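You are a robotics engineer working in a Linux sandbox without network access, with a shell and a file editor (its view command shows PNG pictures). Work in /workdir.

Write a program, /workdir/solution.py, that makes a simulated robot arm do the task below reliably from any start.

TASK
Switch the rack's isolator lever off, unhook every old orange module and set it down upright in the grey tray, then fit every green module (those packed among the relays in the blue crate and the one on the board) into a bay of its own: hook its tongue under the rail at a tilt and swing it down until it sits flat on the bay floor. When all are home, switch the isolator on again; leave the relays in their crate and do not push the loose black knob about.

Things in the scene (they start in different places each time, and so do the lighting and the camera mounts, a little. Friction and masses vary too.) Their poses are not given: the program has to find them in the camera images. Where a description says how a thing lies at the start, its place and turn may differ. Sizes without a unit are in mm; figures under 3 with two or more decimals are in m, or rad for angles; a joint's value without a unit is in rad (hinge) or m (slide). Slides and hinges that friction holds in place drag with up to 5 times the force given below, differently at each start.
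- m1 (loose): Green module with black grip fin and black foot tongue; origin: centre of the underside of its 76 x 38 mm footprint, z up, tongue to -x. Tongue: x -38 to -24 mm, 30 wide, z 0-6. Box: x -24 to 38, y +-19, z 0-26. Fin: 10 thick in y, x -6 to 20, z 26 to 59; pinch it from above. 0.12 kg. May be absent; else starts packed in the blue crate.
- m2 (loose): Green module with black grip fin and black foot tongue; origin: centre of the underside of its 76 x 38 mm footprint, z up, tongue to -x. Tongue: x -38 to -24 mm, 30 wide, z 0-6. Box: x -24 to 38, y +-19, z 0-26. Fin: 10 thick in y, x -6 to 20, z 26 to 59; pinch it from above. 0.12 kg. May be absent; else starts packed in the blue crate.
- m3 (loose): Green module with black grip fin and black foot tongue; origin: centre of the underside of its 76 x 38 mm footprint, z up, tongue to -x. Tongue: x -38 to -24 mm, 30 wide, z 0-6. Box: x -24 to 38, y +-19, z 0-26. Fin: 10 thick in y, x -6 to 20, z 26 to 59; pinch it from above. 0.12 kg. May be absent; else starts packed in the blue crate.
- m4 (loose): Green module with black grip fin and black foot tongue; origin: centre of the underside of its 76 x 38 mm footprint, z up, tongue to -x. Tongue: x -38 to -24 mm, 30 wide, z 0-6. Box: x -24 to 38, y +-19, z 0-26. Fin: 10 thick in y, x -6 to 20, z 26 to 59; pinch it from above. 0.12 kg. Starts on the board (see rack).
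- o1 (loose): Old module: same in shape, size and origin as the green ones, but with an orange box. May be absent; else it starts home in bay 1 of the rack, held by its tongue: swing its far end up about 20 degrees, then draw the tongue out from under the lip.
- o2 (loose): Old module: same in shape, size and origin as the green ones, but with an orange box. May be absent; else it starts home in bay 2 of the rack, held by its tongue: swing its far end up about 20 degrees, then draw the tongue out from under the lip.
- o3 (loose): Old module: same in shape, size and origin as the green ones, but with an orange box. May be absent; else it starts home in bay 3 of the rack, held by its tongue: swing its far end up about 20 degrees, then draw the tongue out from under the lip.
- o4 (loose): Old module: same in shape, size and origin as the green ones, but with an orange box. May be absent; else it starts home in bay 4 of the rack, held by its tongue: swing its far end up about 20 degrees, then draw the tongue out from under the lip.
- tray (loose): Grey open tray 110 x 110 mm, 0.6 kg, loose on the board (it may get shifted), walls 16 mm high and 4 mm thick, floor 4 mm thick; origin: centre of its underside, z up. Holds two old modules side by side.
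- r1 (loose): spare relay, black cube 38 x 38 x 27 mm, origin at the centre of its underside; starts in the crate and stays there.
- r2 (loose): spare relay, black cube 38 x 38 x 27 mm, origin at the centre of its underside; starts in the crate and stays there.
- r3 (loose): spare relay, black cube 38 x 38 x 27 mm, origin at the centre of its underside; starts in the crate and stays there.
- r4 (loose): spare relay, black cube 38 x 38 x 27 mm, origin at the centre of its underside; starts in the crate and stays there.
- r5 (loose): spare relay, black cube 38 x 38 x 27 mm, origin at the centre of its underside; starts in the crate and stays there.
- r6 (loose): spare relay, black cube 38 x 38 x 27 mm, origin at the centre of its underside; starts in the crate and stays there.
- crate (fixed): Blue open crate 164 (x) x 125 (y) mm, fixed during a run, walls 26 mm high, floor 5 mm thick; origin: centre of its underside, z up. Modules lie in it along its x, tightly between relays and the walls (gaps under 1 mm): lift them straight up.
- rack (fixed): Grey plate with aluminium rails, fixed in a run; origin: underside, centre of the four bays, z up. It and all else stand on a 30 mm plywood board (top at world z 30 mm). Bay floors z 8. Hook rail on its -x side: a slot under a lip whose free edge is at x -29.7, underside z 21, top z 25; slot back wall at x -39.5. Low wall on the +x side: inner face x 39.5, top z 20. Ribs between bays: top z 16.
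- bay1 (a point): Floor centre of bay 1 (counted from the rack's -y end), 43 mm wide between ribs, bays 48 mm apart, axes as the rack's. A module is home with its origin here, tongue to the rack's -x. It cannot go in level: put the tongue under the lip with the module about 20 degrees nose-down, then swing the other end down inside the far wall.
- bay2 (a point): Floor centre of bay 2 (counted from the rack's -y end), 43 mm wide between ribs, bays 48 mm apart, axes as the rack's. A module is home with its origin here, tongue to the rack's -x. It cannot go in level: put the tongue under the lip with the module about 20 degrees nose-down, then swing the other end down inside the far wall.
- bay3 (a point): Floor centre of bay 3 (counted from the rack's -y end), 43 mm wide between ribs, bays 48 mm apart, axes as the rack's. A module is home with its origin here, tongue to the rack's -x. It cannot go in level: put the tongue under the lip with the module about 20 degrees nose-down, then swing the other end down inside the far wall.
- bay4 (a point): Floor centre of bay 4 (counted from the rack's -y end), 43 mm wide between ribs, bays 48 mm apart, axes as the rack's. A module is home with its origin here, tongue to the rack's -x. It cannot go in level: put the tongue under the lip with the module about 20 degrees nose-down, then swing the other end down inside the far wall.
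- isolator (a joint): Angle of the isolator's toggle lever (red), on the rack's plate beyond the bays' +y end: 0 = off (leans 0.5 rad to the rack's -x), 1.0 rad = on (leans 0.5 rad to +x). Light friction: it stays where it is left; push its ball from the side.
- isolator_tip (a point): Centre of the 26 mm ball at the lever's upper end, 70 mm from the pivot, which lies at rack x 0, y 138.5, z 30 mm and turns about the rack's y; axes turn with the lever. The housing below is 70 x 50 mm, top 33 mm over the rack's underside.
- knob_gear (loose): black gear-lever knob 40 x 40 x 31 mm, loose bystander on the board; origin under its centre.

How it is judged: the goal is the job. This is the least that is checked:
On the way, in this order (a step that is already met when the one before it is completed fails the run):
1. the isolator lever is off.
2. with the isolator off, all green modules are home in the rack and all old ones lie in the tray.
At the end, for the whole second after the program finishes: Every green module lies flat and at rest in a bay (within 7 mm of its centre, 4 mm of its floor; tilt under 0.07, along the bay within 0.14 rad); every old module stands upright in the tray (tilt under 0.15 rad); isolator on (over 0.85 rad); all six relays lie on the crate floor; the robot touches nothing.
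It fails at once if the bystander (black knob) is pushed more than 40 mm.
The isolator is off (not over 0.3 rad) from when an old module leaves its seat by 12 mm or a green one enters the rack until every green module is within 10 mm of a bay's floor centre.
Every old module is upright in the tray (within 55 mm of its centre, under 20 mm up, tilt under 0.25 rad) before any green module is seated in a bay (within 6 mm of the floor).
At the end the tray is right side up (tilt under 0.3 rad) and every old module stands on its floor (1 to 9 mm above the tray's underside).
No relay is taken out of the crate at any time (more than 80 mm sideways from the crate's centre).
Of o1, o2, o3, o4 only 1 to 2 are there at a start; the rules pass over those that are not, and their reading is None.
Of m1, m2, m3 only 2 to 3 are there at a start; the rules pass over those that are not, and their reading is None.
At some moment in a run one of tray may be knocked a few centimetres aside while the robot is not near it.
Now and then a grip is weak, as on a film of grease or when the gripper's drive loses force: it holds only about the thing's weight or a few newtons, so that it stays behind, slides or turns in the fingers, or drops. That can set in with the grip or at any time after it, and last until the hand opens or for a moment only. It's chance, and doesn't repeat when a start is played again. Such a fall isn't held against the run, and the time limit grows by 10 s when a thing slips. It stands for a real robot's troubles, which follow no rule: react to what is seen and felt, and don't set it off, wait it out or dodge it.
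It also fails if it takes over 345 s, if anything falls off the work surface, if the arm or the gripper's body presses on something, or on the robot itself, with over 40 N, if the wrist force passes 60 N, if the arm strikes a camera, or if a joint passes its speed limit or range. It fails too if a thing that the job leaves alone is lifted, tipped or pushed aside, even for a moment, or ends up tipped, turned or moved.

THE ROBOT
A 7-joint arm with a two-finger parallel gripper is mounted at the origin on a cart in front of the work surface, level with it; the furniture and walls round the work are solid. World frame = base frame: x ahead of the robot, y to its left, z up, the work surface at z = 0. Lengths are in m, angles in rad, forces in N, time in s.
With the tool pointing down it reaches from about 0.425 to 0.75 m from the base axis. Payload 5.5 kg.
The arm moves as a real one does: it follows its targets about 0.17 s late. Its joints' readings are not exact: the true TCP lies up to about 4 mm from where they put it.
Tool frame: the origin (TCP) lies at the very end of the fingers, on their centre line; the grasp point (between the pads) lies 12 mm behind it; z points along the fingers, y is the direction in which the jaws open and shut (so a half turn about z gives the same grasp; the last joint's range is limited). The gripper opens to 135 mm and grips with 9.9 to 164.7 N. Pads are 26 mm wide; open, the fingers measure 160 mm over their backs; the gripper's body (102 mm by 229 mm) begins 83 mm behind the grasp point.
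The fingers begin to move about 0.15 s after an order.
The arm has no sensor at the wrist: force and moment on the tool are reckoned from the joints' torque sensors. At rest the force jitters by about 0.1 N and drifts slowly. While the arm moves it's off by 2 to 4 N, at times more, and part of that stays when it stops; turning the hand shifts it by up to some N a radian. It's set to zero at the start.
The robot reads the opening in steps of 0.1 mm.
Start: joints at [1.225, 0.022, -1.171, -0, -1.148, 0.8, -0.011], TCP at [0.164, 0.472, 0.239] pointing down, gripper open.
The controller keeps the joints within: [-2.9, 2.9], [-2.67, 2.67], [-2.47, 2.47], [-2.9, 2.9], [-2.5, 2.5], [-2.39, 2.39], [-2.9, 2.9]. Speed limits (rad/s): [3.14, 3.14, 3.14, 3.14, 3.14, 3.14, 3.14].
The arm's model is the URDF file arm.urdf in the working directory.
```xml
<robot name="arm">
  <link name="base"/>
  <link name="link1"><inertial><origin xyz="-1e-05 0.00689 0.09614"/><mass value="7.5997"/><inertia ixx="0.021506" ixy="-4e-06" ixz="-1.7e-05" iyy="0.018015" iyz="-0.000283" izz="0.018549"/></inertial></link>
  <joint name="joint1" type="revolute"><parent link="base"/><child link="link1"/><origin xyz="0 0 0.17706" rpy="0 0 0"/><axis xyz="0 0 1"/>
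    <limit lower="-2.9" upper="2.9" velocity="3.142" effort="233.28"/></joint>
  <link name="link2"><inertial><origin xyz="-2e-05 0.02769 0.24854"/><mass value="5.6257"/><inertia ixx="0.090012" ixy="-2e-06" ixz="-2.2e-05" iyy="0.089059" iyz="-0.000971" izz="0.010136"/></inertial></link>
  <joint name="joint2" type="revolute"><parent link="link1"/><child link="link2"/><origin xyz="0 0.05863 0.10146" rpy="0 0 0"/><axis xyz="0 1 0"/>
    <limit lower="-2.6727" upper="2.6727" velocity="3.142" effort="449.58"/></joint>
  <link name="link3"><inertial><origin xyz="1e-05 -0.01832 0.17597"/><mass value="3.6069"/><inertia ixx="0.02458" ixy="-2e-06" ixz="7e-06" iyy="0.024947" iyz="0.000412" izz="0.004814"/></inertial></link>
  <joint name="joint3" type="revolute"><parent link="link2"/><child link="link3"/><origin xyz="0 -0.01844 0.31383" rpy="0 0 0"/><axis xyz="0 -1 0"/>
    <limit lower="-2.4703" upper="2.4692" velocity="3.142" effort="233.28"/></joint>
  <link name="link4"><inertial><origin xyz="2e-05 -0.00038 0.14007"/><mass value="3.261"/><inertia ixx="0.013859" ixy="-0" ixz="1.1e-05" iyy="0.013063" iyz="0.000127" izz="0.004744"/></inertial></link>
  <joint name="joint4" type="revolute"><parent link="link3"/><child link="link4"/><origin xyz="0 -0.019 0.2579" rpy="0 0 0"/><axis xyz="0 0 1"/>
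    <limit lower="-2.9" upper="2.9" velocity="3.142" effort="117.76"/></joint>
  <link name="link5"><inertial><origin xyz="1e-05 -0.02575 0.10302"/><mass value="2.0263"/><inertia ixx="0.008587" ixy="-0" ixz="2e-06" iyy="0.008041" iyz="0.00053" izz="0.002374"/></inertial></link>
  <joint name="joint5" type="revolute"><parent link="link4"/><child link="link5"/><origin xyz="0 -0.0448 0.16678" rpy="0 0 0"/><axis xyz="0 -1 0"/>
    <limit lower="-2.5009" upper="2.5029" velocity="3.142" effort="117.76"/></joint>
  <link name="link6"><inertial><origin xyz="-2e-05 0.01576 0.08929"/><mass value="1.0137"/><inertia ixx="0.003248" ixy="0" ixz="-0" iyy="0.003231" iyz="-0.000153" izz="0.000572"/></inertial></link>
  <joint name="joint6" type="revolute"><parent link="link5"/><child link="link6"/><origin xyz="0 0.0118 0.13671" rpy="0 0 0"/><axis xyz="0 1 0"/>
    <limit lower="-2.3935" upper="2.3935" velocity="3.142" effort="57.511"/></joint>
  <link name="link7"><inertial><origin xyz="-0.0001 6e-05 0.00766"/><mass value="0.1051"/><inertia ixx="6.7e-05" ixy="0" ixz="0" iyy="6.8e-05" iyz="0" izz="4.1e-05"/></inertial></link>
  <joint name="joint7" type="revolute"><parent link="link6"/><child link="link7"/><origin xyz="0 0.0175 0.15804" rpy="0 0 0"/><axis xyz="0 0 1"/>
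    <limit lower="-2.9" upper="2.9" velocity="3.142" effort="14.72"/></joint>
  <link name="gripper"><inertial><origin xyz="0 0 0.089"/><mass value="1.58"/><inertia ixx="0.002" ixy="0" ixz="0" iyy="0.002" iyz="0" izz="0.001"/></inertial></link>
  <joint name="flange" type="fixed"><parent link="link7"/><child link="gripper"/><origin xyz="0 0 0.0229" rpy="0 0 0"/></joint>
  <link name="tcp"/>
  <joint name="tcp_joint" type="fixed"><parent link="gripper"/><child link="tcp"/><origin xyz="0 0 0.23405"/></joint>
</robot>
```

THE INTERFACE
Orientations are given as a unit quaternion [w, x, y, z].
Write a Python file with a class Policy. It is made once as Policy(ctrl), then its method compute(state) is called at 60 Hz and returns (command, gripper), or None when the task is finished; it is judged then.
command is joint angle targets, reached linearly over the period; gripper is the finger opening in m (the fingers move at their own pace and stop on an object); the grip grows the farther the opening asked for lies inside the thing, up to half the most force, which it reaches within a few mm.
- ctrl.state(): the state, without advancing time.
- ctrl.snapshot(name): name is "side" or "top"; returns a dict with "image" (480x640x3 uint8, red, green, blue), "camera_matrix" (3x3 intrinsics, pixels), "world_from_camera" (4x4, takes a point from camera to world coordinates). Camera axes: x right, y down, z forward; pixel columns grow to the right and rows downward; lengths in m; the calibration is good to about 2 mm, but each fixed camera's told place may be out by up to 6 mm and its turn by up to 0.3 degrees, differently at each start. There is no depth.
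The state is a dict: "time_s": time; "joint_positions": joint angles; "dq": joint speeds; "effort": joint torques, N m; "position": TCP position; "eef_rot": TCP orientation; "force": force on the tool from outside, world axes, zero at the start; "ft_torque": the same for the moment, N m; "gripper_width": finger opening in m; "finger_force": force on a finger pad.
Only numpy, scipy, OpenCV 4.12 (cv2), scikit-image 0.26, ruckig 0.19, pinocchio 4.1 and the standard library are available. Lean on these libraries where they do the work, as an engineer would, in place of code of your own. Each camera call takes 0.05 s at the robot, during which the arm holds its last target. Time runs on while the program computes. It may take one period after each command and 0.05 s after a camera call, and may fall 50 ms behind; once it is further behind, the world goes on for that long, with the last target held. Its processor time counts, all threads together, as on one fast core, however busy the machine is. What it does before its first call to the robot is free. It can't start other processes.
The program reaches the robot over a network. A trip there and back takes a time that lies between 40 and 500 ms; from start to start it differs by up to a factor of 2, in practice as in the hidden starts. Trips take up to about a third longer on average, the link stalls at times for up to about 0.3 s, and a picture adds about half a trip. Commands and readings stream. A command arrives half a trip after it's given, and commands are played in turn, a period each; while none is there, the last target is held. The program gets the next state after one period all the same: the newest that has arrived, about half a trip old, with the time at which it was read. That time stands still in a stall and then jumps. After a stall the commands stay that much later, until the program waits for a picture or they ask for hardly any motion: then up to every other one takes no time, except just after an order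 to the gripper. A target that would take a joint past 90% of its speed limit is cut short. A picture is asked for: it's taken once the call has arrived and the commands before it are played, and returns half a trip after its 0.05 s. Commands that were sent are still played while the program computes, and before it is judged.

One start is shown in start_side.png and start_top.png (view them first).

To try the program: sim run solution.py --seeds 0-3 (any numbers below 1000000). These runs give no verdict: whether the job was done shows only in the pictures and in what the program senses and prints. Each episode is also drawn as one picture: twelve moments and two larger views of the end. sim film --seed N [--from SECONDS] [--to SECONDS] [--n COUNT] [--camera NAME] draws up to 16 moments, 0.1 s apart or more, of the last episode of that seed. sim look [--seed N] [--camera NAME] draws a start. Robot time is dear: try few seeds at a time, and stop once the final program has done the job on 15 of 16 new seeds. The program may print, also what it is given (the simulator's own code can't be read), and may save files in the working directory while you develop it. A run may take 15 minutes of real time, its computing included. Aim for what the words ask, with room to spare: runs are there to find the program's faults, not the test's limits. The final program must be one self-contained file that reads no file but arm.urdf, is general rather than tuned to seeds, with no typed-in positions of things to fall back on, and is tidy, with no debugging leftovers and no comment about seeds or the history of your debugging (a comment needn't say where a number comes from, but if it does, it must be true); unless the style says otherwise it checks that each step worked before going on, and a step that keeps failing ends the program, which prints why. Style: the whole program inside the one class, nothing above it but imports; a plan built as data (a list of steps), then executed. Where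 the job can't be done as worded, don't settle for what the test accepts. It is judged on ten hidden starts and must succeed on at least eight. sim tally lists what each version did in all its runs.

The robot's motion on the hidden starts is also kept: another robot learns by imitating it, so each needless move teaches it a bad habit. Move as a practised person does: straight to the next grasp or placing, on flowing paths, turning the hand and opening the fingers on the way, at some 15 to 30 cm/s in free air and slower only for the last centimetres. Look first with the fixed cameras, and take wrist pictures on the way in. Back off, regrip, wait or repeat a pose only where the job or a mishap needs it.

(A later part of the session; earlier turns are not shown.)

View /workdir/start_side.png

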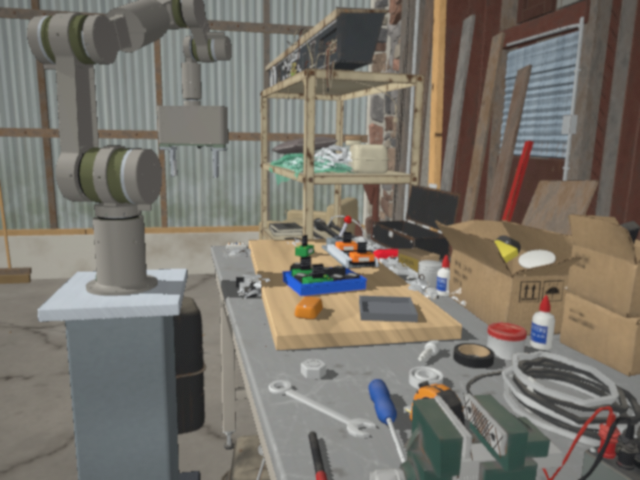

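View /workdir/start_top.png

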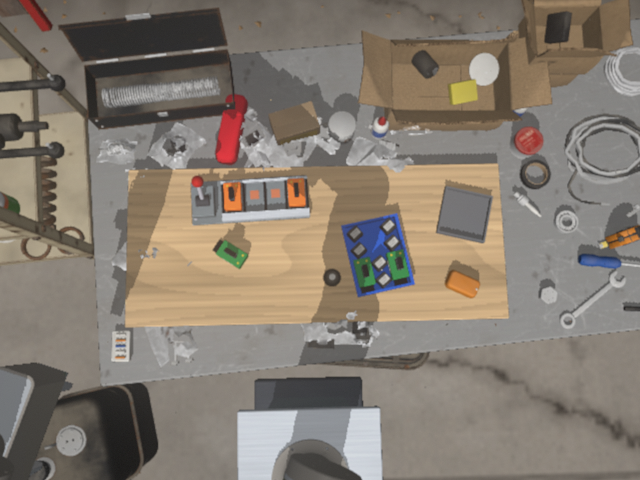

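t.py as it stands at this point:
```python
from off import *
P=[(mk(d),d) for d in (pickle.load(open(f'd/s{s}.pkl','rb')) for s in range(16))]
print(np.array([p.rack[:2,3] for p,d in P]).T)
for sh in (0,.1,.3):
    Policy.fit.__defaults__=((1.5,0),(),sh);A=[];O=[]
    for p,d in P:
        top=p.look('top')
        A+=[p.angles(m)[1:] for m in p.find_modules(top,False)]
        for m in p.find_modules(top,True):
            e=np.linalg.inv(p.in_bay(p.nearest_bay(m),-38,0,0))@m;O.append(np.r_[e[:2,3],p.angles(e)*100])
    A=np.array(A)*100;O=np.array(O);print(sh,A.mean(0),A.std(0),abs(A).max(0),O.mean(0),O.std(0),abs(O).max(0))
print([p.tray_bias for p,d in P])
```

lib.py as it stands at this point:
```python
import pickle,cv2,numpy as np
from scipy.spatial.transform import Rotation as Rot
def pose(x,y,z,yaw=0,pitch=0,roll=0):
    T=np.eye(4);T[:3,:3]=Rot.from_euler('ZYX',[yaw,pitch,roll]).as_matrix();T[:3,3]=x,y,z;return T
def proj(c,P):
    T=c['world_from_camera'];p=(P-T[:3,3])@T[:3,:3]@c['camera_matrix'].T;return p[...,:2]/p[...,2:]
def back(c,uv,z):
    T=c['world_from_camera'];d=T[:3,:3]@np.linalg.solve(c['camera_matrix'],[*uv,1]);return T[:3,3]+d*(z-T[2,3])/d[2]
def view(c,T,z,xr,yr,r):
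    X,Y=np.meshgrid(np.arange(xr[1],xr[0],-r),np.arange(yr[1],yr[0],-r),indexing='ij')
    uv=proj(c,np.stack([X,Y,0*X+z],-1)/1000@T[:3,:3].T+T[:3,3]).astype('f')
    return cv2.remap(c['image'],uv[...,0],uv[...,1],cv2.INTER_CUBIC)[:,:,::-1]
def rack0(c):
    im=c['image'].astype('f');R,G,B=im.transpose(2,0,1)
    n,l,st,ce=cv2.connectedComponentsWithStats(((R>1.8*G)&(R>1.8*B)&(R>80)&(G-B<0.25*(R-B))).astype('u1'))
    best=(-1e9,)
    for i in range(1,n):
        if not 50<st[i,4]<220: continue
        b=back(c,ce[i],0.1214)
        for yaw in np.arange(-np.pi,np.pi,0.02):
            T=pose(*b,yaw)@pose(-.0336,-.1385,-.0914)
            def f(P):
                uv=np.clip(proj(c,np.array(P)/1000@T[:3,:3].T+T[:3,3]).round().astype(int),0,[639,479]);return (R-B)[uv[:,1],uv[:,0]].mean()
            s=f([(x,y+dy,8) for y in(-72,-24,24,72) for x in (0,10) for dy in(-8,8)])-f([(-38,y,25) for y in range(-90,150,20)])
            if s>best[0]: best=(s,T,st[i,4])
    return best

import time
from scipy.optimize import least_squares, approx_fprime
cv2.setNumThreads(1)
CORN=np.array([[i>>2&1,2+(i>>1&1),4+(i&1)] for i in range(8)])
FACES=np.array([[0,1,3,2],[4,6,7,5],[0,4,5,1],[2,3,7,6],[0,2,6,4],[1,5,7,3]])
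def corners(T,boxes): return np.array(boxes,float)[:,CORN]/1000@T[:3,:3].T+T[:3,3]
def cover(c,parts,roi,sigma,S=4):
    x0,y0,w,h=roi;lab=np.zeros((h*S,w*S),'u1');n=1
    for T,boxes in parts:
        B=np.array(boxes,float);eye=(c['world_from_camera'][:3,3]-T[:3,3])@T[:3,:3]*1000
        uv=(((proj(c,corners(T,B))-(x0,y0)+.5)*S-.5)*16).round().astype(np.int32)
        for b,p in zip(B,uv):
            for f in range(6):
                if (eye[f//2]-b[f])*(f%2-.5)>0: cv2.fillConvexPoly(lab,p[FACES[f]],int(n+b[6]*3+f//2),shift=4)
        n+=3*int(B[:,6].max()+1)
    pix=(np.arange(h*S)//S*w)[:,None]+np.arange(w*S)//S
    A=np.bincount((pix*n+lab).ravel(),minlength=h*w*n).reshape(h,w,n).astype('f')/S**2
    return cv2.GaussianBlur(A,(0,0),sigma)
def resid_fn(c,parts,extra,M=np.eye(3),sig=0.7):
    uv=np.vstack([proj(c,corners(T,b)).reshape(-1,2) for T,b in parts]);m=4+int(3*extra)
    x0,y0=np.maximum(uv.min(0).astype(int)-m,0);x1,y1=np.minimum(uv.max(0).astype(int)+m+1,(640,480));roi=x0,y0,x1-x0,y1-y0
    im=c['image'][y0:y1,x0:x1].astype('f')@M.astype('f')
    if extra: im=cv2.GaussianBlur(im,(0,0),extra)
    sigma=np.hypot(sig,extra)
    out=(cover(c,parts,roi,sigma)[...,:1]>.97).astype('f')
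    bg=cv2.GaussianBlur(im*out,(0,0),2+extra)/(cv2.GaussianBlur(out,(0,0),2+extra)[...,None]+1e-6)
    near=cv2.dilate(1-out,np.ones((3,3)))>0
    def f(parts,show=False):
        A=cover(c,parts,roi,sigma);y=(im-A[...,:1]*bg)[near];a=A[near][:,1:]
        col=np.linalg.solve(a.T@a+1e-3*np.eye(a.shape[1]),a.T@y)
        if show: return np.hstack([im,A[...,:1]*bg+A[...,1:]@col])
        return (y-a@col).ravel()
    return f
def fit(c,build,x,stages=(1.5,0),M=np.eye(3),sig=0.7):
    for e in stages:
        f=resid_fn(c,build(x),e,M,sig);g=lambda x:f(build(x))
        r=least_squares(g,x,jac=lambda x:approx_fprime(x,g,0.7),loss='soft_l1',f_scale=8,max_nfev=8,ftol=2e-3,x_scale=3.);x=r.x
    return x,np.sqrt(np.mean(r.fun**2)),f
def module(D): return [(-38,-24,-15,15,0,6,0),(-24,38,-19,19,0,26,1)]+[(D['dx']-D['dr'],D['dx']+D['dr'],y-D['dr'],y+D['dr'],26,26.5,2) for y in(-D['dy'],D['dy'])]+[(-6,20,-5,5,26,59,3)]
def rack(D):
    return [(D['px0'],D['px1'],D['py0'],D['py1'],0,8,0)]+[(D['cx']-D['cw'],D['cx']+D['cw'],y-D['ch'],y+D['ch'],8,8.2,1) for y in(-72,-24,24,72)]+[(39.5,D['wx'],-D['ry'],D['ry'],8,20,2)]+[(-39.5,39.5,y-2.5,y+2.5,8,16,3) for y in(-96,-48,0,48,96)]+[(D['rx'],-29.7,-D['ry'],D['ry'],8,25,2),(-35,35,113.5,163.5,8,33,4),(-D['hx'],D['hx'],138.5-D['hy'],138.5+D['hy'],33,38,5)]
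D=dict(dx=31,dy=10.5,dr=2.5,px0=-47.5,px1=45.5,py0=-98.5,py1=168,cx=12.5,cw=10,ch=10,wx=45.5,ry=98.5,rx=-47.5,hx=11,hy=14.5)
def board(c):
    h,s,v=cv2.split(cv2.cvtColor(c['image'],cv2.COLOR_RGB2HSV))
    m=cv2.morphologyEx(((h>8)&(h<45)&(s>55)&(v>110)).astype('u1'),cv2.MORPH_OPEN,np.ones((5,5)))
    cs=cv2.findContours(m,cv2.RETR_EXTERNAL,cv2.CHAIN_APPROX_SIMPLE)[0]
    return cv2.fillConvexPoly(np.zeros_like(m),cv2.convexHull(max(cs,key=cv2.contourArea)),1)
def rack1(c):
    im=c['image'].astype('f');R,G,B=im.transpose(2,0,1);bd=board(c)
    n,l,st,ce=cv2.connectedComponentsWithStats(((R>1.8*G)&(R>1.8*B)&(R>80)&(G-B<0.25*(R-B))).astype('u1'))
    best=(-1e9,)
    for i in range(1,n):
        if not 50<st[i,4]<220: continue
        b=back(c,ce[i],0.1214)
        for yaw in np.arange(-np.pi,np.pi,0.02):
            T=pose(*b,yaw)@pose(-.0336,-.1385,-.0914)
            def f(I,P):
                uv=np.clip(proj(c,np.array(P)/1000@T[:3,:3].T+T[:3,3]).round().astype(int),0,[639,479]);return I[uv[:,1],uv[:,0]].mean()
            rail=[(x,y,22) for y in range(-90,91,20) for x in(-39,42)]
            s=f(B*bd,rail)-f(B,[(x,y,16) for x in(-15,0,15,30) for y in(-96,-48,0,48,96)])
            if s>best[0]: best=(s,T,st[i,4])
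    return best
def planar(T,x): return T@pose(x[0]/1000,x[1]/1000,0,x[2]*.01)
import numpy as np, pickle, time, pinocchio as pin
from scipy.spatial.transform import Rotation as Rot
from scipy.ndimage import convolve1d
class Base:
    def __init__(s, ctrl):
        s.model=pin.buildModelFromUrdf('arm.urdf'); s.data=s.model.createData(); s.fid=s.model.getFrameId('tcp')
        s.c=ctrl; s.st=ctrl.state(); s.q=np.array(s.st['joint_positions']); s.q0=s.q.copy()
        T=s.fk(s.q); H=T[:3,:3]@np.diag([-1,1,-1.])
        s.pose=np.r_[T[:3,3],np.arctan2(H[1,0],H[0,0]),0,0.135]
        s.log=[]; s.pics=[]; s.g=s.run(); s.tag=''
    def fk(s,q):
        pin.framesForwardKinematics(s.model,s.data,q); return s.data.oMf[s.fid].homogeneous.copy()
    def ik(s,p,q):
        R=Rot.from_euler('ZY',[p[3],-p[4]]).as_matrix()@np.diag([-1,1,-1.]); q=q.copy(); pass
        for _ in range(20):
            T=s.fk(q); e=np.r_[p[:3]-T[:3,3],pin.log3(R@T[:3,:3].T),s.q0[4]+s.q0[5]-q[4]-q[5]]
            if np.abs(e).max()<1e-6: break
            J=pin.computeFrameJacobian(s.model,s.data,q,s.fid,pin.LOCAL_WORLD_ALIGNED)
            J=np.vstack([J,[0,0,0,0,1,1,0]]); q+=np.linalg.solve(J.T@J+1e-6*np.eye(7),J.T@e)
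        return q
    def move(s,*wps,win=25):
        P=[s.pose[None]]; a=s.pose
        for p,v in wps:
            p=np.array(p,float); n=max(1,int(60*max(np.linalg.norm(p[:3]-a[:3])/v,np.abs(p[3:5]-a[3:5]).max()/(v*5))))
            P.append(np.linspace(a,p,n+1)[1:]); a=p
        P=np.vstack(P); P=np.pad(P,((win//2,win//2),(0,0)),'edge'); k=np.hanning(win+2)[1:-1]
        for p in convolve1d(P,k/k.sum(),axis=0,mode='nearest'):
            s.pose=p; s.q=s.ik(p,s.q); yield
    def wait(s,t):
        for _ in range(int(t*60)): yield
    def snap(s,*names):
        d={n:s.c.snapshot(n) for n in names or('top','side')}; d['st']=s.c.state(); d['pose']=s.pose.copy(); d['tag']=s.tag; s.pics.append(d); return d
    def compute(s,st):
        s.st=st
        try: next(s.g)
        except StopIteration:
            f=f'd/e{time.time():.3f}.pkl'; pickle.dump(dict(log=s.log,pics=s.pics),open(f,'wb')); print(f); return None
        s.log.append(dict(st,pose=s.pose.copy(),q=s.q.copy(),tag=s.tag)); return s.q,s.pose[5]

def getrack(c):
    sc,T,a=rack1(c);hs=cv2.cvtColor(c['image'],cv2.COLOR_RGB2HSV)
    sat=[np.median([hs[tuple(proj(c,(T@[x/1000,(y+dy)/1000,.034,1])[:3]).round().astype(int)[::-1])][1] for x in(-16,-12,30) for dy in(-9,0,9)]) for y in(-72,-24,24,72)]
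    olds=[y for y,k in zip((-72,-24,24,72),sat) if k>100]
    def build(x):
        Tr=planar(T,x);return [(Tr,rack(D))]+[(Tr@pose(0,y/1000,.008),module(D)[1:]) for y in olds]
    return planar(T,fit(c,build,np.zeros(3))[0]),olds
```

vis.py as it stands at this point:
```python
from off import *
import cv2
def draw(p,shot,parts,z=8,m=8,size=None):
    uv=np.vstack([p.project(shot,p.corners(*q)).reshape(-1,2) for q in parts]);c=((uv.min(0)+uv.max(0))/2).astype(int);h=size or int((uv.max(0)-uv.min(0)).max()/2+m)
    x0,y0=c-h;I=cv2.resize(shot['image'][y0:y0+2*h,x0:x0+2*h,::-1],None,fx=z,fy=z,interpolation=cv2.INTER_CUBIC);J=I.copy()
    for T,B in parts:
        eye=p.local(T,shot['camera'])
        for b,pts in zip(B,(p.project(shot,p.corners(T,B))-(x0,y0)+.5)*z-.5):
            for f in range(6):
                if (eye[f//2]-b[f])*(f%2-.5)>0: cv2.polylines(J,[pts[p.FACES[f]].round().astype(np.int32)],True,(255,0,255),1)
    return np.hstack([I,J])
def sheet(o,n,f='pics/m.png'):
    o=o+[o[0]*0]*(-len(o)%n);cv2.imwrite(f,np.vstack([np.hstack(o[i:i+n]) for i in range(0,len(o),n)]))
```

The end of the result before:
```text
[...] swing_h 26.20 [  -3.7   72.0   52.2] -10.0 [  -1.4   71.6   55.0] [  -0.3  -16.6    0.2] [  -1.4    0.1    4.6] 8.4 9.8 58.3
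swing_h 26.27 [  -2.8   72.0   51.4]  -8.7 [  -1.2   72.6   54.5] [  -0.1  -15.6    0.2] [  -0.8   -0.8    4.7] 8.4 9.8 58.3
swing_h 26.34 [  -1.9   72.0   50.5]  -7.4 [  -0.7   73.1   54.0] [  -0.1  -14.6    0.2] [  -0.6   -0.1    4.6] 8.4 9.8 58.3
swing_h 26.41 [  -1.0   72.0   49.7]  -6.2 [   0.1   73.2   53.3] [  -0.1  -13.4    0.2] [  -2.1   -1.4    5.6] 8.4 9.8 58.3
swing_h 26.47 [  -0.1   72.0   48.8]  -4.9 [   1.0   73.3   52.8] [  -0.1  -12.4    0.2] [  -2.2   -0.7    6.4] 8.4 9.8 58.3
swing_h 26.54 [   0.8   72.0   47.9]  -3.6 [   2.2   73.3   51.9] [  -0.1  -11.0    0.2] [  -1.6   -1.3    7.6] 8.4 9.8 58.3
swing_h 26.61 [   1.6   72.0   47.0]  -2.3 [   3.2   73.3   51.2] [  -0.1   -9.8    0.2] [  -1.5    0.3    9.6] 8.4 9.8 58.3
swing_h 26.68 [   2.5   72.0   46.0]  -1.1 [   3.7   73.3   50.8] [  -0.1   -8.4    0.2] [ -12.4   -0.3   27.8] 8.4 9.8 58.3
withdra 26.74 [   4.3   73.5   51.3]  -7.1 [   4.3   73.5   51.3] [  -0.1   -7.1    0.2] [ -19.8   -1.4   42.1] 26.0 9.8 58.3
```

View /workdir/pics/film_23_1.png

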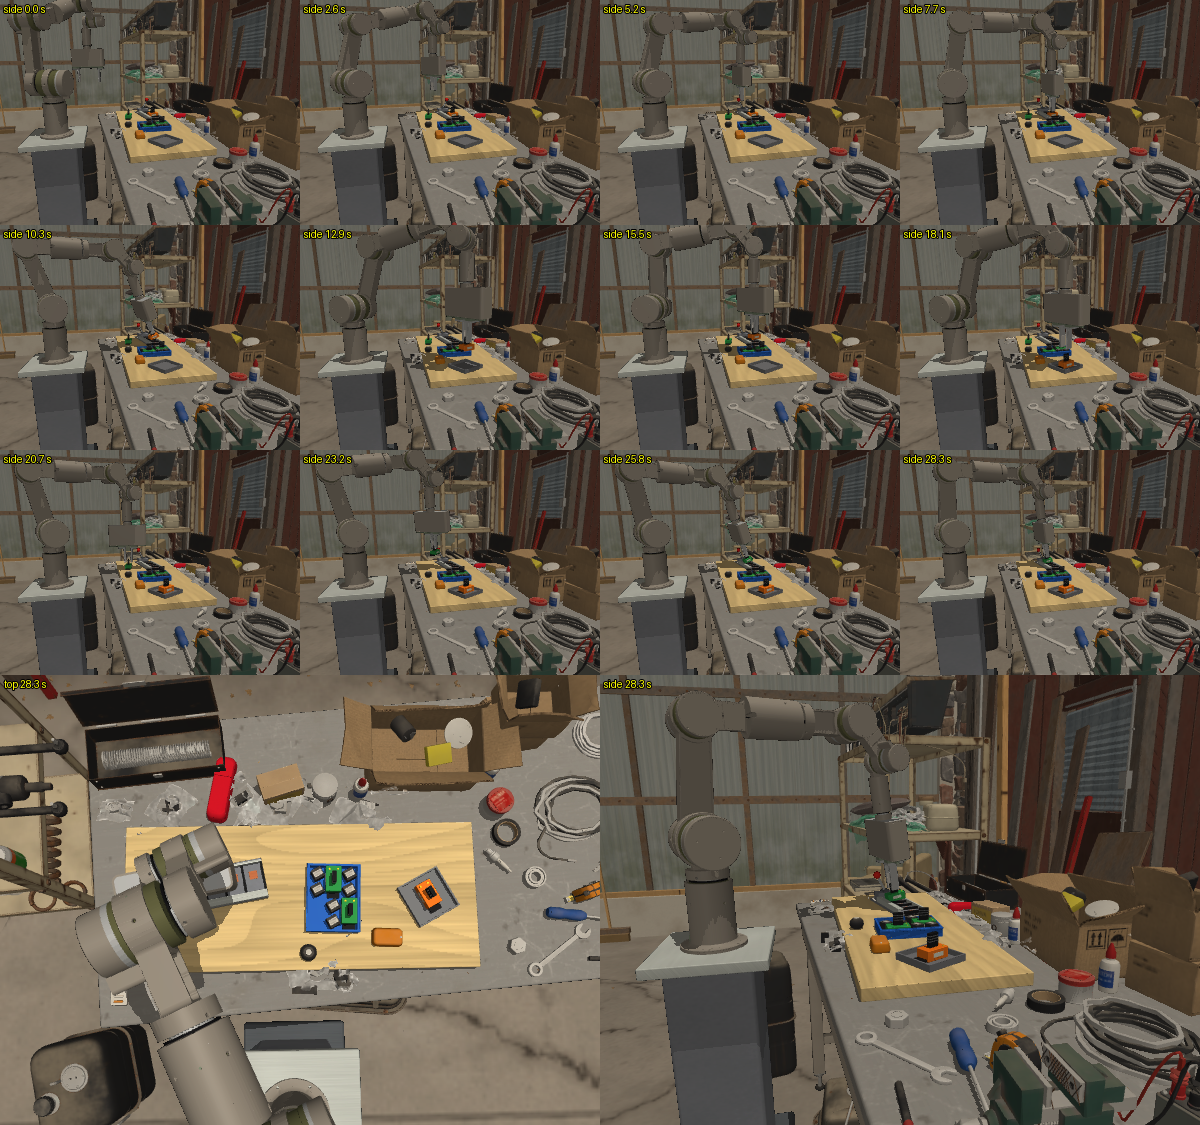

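```bash
cd /workdir; cat lib.py > e3.py; cat >> e3.py <<'E'
class Policy(Base):
    def compute(s,st):
        if s.tag=='j':
            s.st=st
            try: next(s.g)
            except StopIteration:
                f=f'd/e{time.time():.3f}.pkl'; pickle.dump(dict(log=s.log,pics=s.pics),open(f,'wb')); print(f); return None
            s.log.append(dict(st,q=s.q.copy(),tag=s.tag)); return s.q,.1
        return super().compute(st)
    def run(s):
        yield from s.move(((.55,.15,.2,0,.15,.1),.28)); yield from s.wait(1.); s.tag='j'
        for v,T in ((.01,1.5),(-.01,1.5),(0,.7),(-.01,1.),(.04,1),(-.04,1),(0,1),(.15,.6),(0,1),(-.15,.6),(0,1.5)):
            for i in range(int(T*60)): s.q=s.q+v/60*np.array([1,1,1,1,1,1,1]); yield
E
sim run e3.py --seeds 0-1 | tee o.txt
cat > plot.py <<'E'
import cv2,numpy as np
def panel(t,ys,title='',W=950,H=200,lim=None):
    I=np.full((H,W,3),255,'u1');lo,hi=lim or (min(np.nanmin(y) for y in ys),max(np.nanmax(y) for y in ys))
    ts=t if isinstance(t,list) else [t]*len(ys);t0,t1=ts[0][0],ts[0][-1]
    X=lambda t:(t-t0)/(t1-t0)*(W-1);Y=lambda y:(hi-y)/(hi-lo+1e-9)*(H-11)+5
    cv2.line(I,(0,int(Y(0))),(W,int(Y(0))),(200,200,200))
    for k in range(int(np.ceil(t0)),int(t1)+1): cv2.line(I,(int(X(k)),0),(int(X(k)),H),(230,230,230));cv2.putText(I,str(k),(int(X(k)),H-3),0,.35,(90,90,90))
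    for tt,y,c in zip(ts,ys,[(0,0,255),(0,160,0),(255,0,0),(0,0,0),(200,0,200),(0,150,200)]): cv2.polylines(I,[np.c_[X(tt),Y(np.clip(y,lo,hi))].astype(np.int32)],False,c,1,cv2.LINE_AA)
    cv2.putText(I,f'{title} [{lo:.1f},{hi:.1f}]',(3,12),0,.45,(0,0,0));I[-1]=0;return I
E
cat > t.py <<'E'
import pickle,re,numpy as np,cv2
from plot import panel
cols=[]
for f in re.findall(r'd/e.*pkl',open('o.txt').read()):
    L=[l for l in pickle.load(open(f,'rb'))['log'] if l['tag']=='j'];t=np.array([l['time_s'] for l in L]);q=np.array([l['joint_positions'] for l in L]);c=np.array([l['q'] for l in L])
    tc=np.median(t-np.arange(len(t))/60)+np.arange(len(t))/60
    best=min(np.arange(0,.8,.005),key=lambda d:np.abs(np.interp(t-d,tc,c[:,6])-q[:,6]).mean());print(best)
    cols.append(np.vstack([panel(t,[(q[:,j]-np.interp(t-best,tc,c[:,j]))*1e3,np.interp(t-best,tc,np.sign(np.gradient(c[:,j])))],f'j{j+1}',lim=(-8,8)) for j in range(7)]))
cv2.imwrite('pics/m.png',np.hstack(cols))
E
python t.py
```

View /workdir/pics/m.png

```text
seed 0: ran (16.02 s)
  peaks (forces smoothed over 0.04 s; joint_speed as a share of its limit): {'wrist_N': 1.88, 'joint_speed': 0.19}
  printed:
    d/e1799224901.469.pkl
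seed 1: ran (15.97 s)
  peaks (forces smoothed over 0.04 s; joint_speed as a share of its limit): {'wrist_N': 2.02, 'joint_speed': 0.19}
  printed:
    d/e1799224901.580.pkl
seed 0 drawn, picture: /workdir/pics/film_25_0.png
seed 1 drawn, picture: /workdir/pics/film_25_1.png
2 run
0.48
0.34
```

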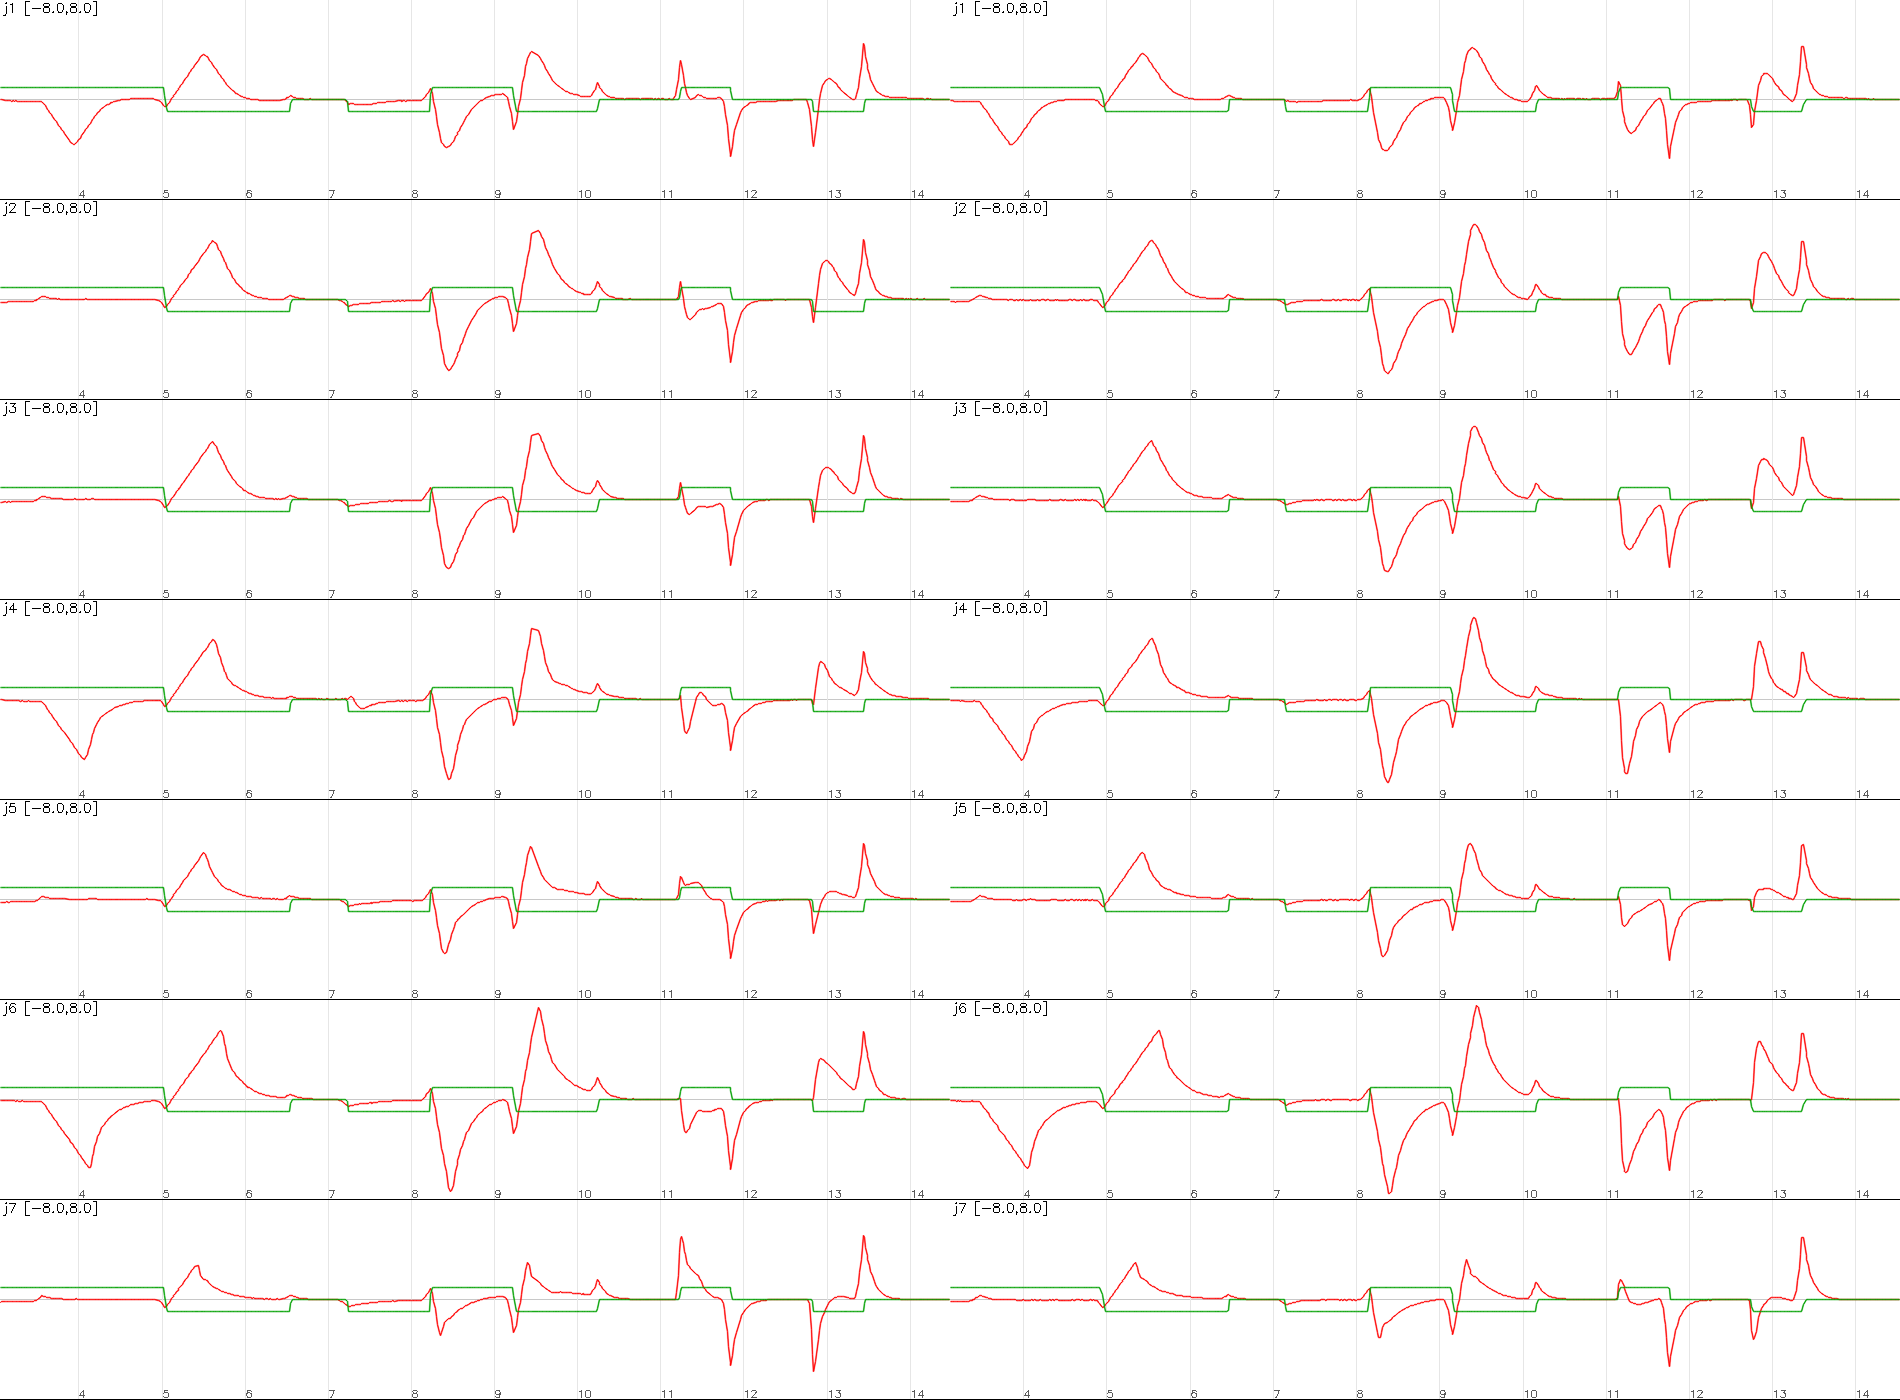

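```bash
cd /workdir; cat >> t.py <<'E'
    
for j in range(7):
    e=(q[:,j]-np.interp(t-best,tc,c[:,j]))*1e3;m=(t>5.0)&(t<6.4);A=np.trapezoid(e[m],t[m]);i=np.argmax(e*m)
    print(j+1,'area',round(A,2),'peak',e[i].round(1),'tail tau',round(np.trapezoid(e[m&(t>=t[i])],t[m&(t>=t[i])])/e[i],3),np.interp(t[i]+np.arange(0,.8,.1),t,e).round(1))
E
python t.py
```

```text
0.48
0.34
1 area 1.72 peak 3.9 tail tau 0.229 [3.9 3.1 2.  1.1 0.5 0.2 0.1 0. ]
2 area 2.45 peak 5.0 tail tau 0.234 [5.  4.  2.5 1.4 0.7 0.4 0.2 0.1]
3 area 2.41 peak 5.0 tail tau 0.227 [5.  3.7 2.3 1.3 0.7 0.4 0.2 0.1]
4 area 2.39 peak 5.2 tail tau 0.204 [5.2 3.4 1.7 1.1 0.7 0.4 0.3 0.2]
5 area 1.65 peak 4.0 tail tau 0.202 [4.  2.3 1.3 0.9 0.6 0.4 0.3 0.2]
6 area 2.88 peak 5.9 tail tau 0.188 [5.9 3.1 2.  1.3 0.8 0.5 0.3 0.2]
7 area 1.16 peak 3.1 tail tau 0.217 [3.1 1.7 1.2 0.8 0.6 0.4 0.3 0.2]
```

```bash
cd /workdir; python - <<'E'
s=open('e3.py').read()
s=s.replace("s.log.append(dict(st,q=s.q.copy(),tag=s.tag)); return s.q,.1","s.log.append(dict(st,q=s.q.copy(),tag=s.tag)); return s.ff(),.1").replace("        return super().compute(st)\n","""        super().compute(st); return s.ff(),.1
    sg=np.zeros(7);m=np.zeros(7);ql=None
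    def ff(s):
        if s.ql is not None: s.sg=np.clip(s.sg+(s.q-s.ql)/3e-4,-1,1)
        s.ql=s.q.copy(); u=s.sg-s.m; s.m=s.m+u/60/.25
        return s.q+u*np.array([6.9,9.8,9.6,9.6,6.6,11.5,4.6])/2e3
""")
open('e4.py','w').write(s)
E
sim run e4.py --seeds 2-3 > o.txt; python t.py
```

View /workdir/pics/m.png

```text
0.38
0.46
1 area -0.36 peak 0.9 tail tau -0.375 [ 0.9  0.4 -0.1 -0.5 -0.6 -0.7 -0.6 -0.6]
2 area -0.32 peak 1.1 tail tau -0.283 [ 1.1  0.4 -0.2 -0.5 -0.6 -0.6 -0.6 -0.5]
3 area -0.31 peak 1.1 tail tau -0.253 [ 1.1  0.3 -0.2 -0.4 -0.5 -0.6 -0.5 -0.5]
4 area -0.31 peak 1.2 tail tau -0.261 [ 1.2  0.  -0.7 -0.5 -0.5 -0.5 -0.4 -0.4]
5 area -0.35 peak 0.9 tail tau -0.374 [ 0.9 -0.2 -0.4 -0.4 -0.4 -0.4 -0.4 -0.4]
6 area -0.27 peak 1.2 tail tau -0.238 [ 1.2 -0.1 -0.4 -0.4 -0.4 -0.4 -0.4 -0.4]
7 area -0.37 peak 0.6 tail tau -0.485 [ 0.6 -0.3 -0.4 -0.4 -0.4 -0.3 -0.3 -0.3]
```

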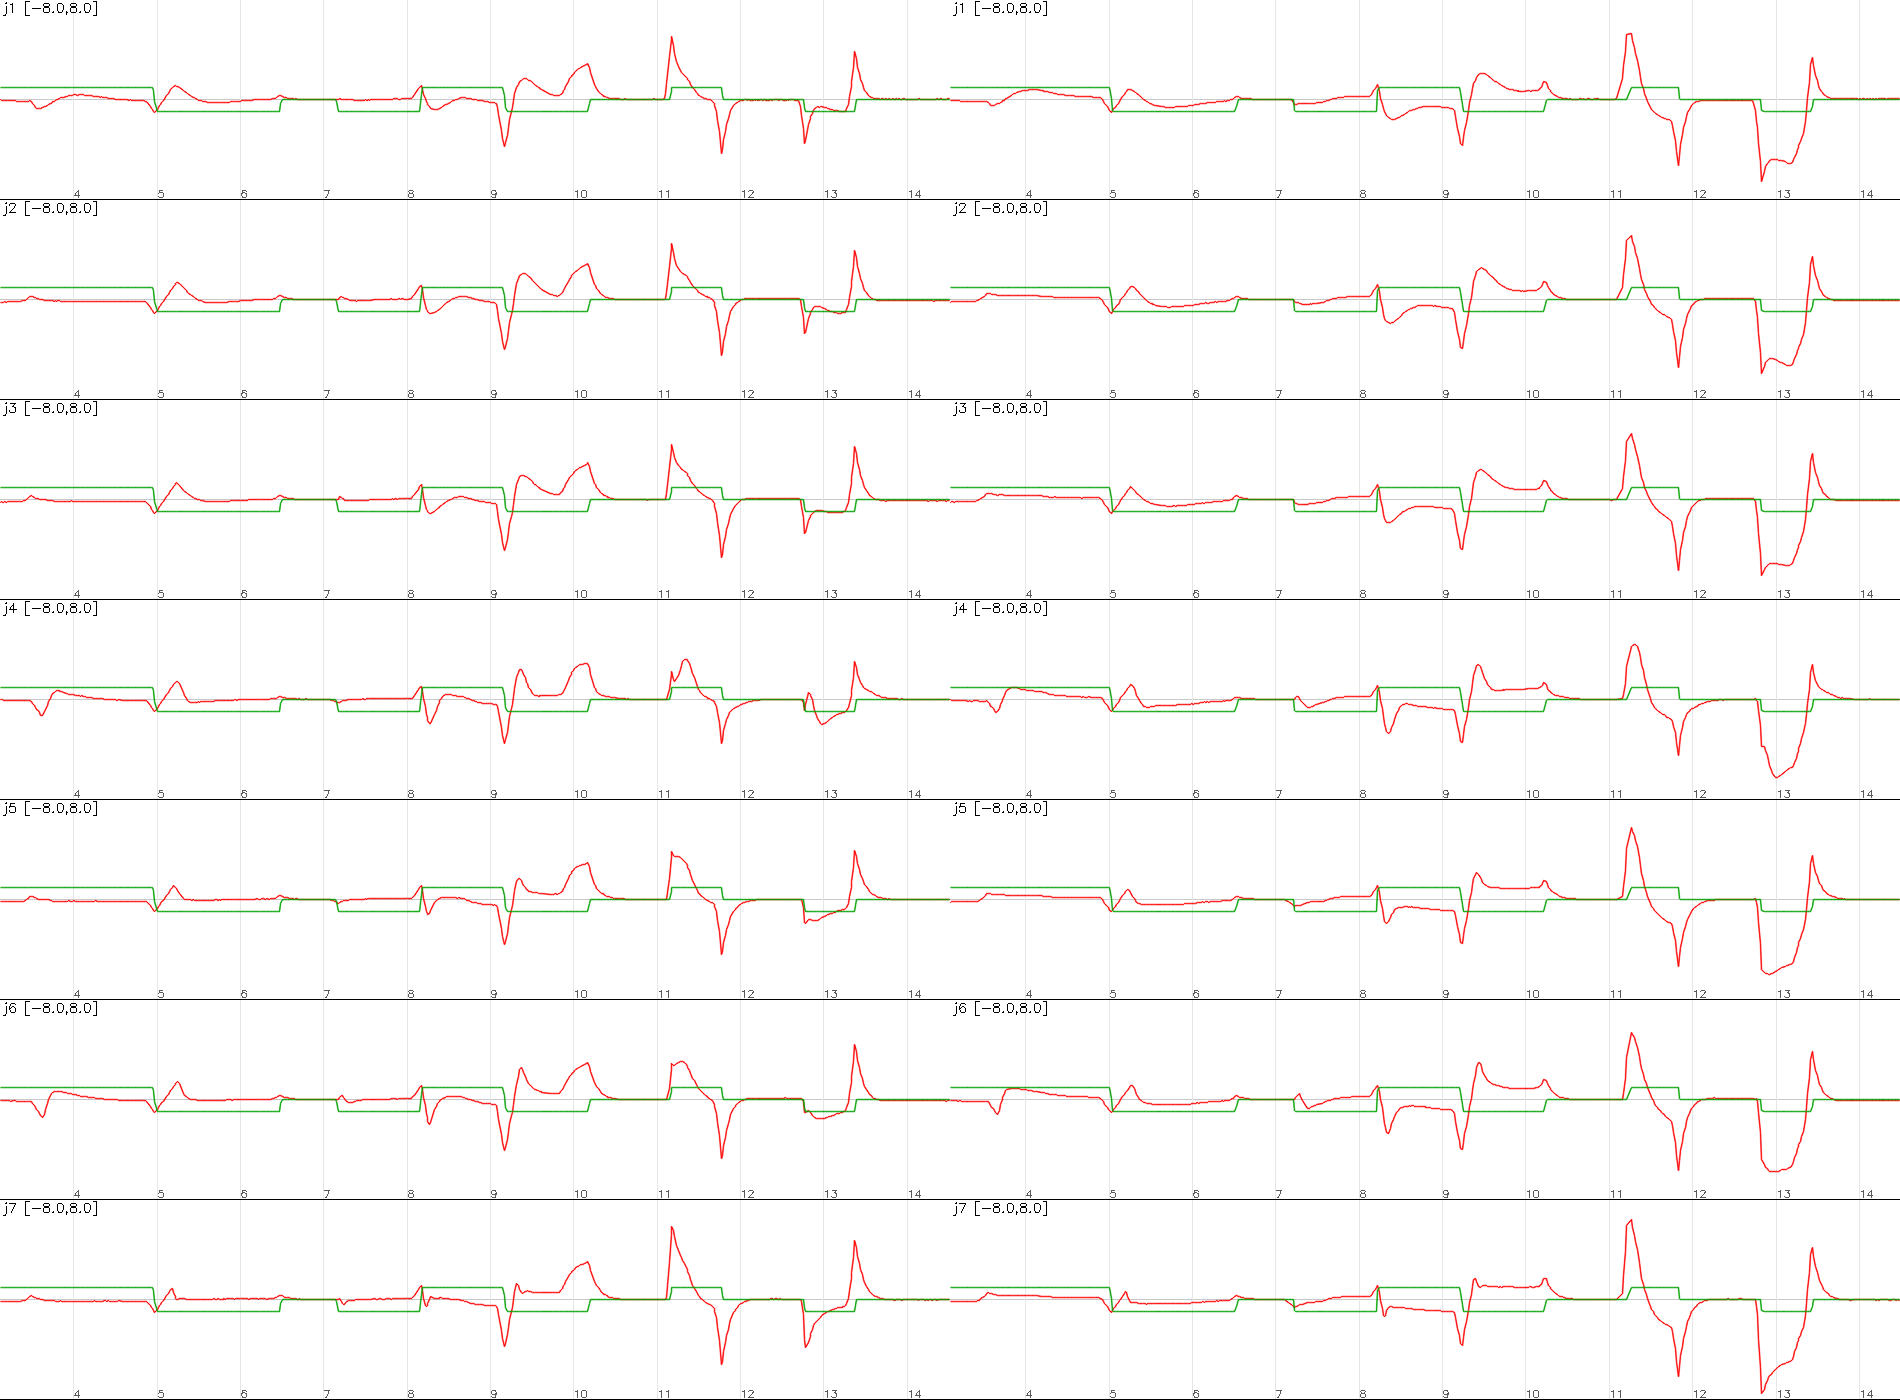

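```bash
cd /workdir; cat >> vis.py <<'E'
def load(s):
    d=pickle.load(open(f'd/run{s}.pkl','rb'));P=d['pics']
    raw=lambda k:dict(image=k['shot']['image'],camera_matrix=k['shot']['matrix'].copy(),world_from_camera=k['shot']['camera']*np.array([[1,1,1,.001]]*3+[[1]*4]))
    c=C({'top':raw(P[0]),'side':raw(P[1])});p=Policy(c);p.survey_fixtures()
    c.d['side']['camera_matrix'][:2,2]-=p.side_shift
    return p,d
def at(p,k):
    p.state=k['state'];p.offset=k['offset'];p.q=k['q'];p.tray=k['tray'];p.modules=k['mods'];p.halt();return k['shot']
E
cat > t.py <<'E'
from vis import *
p,d=load(1);o=[]
o.append(draw(p,d['pics'][1]['shot'],[(p.tray,p.TRAY)],z=5,size=48))
for k in d['pics'][2:]:
    sh=at(p,k);print(k['tag'],k['name'])
    if k['tag']=='stow' and k['name']=='side': o.append(draw(p,sh,[(p.tray,p.TRAY)],z=5,size=48));h=p.hand(p.state);o.append(draw(p,sh,[(h@np.linalg.inv(p.pose(*p.GRASP)),p.MODULE),(h,p.FINGERS)],z=8,size=30))
    if k['tag']=='hook':
        g=p.see_grip(sh);h=p.hand(p.state);m=h@np.linalg.inv(g);o.append(draw(p,sh,[(m,p.MODULE),(m,p.LABEL),(h,p.FINGERS)],z=12,size=20))
sheet(o,2)
E
python t.py
```

View /workdir/pics/m.png

```text
confirm side
stow side
stow top
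confirm top
hook side
```

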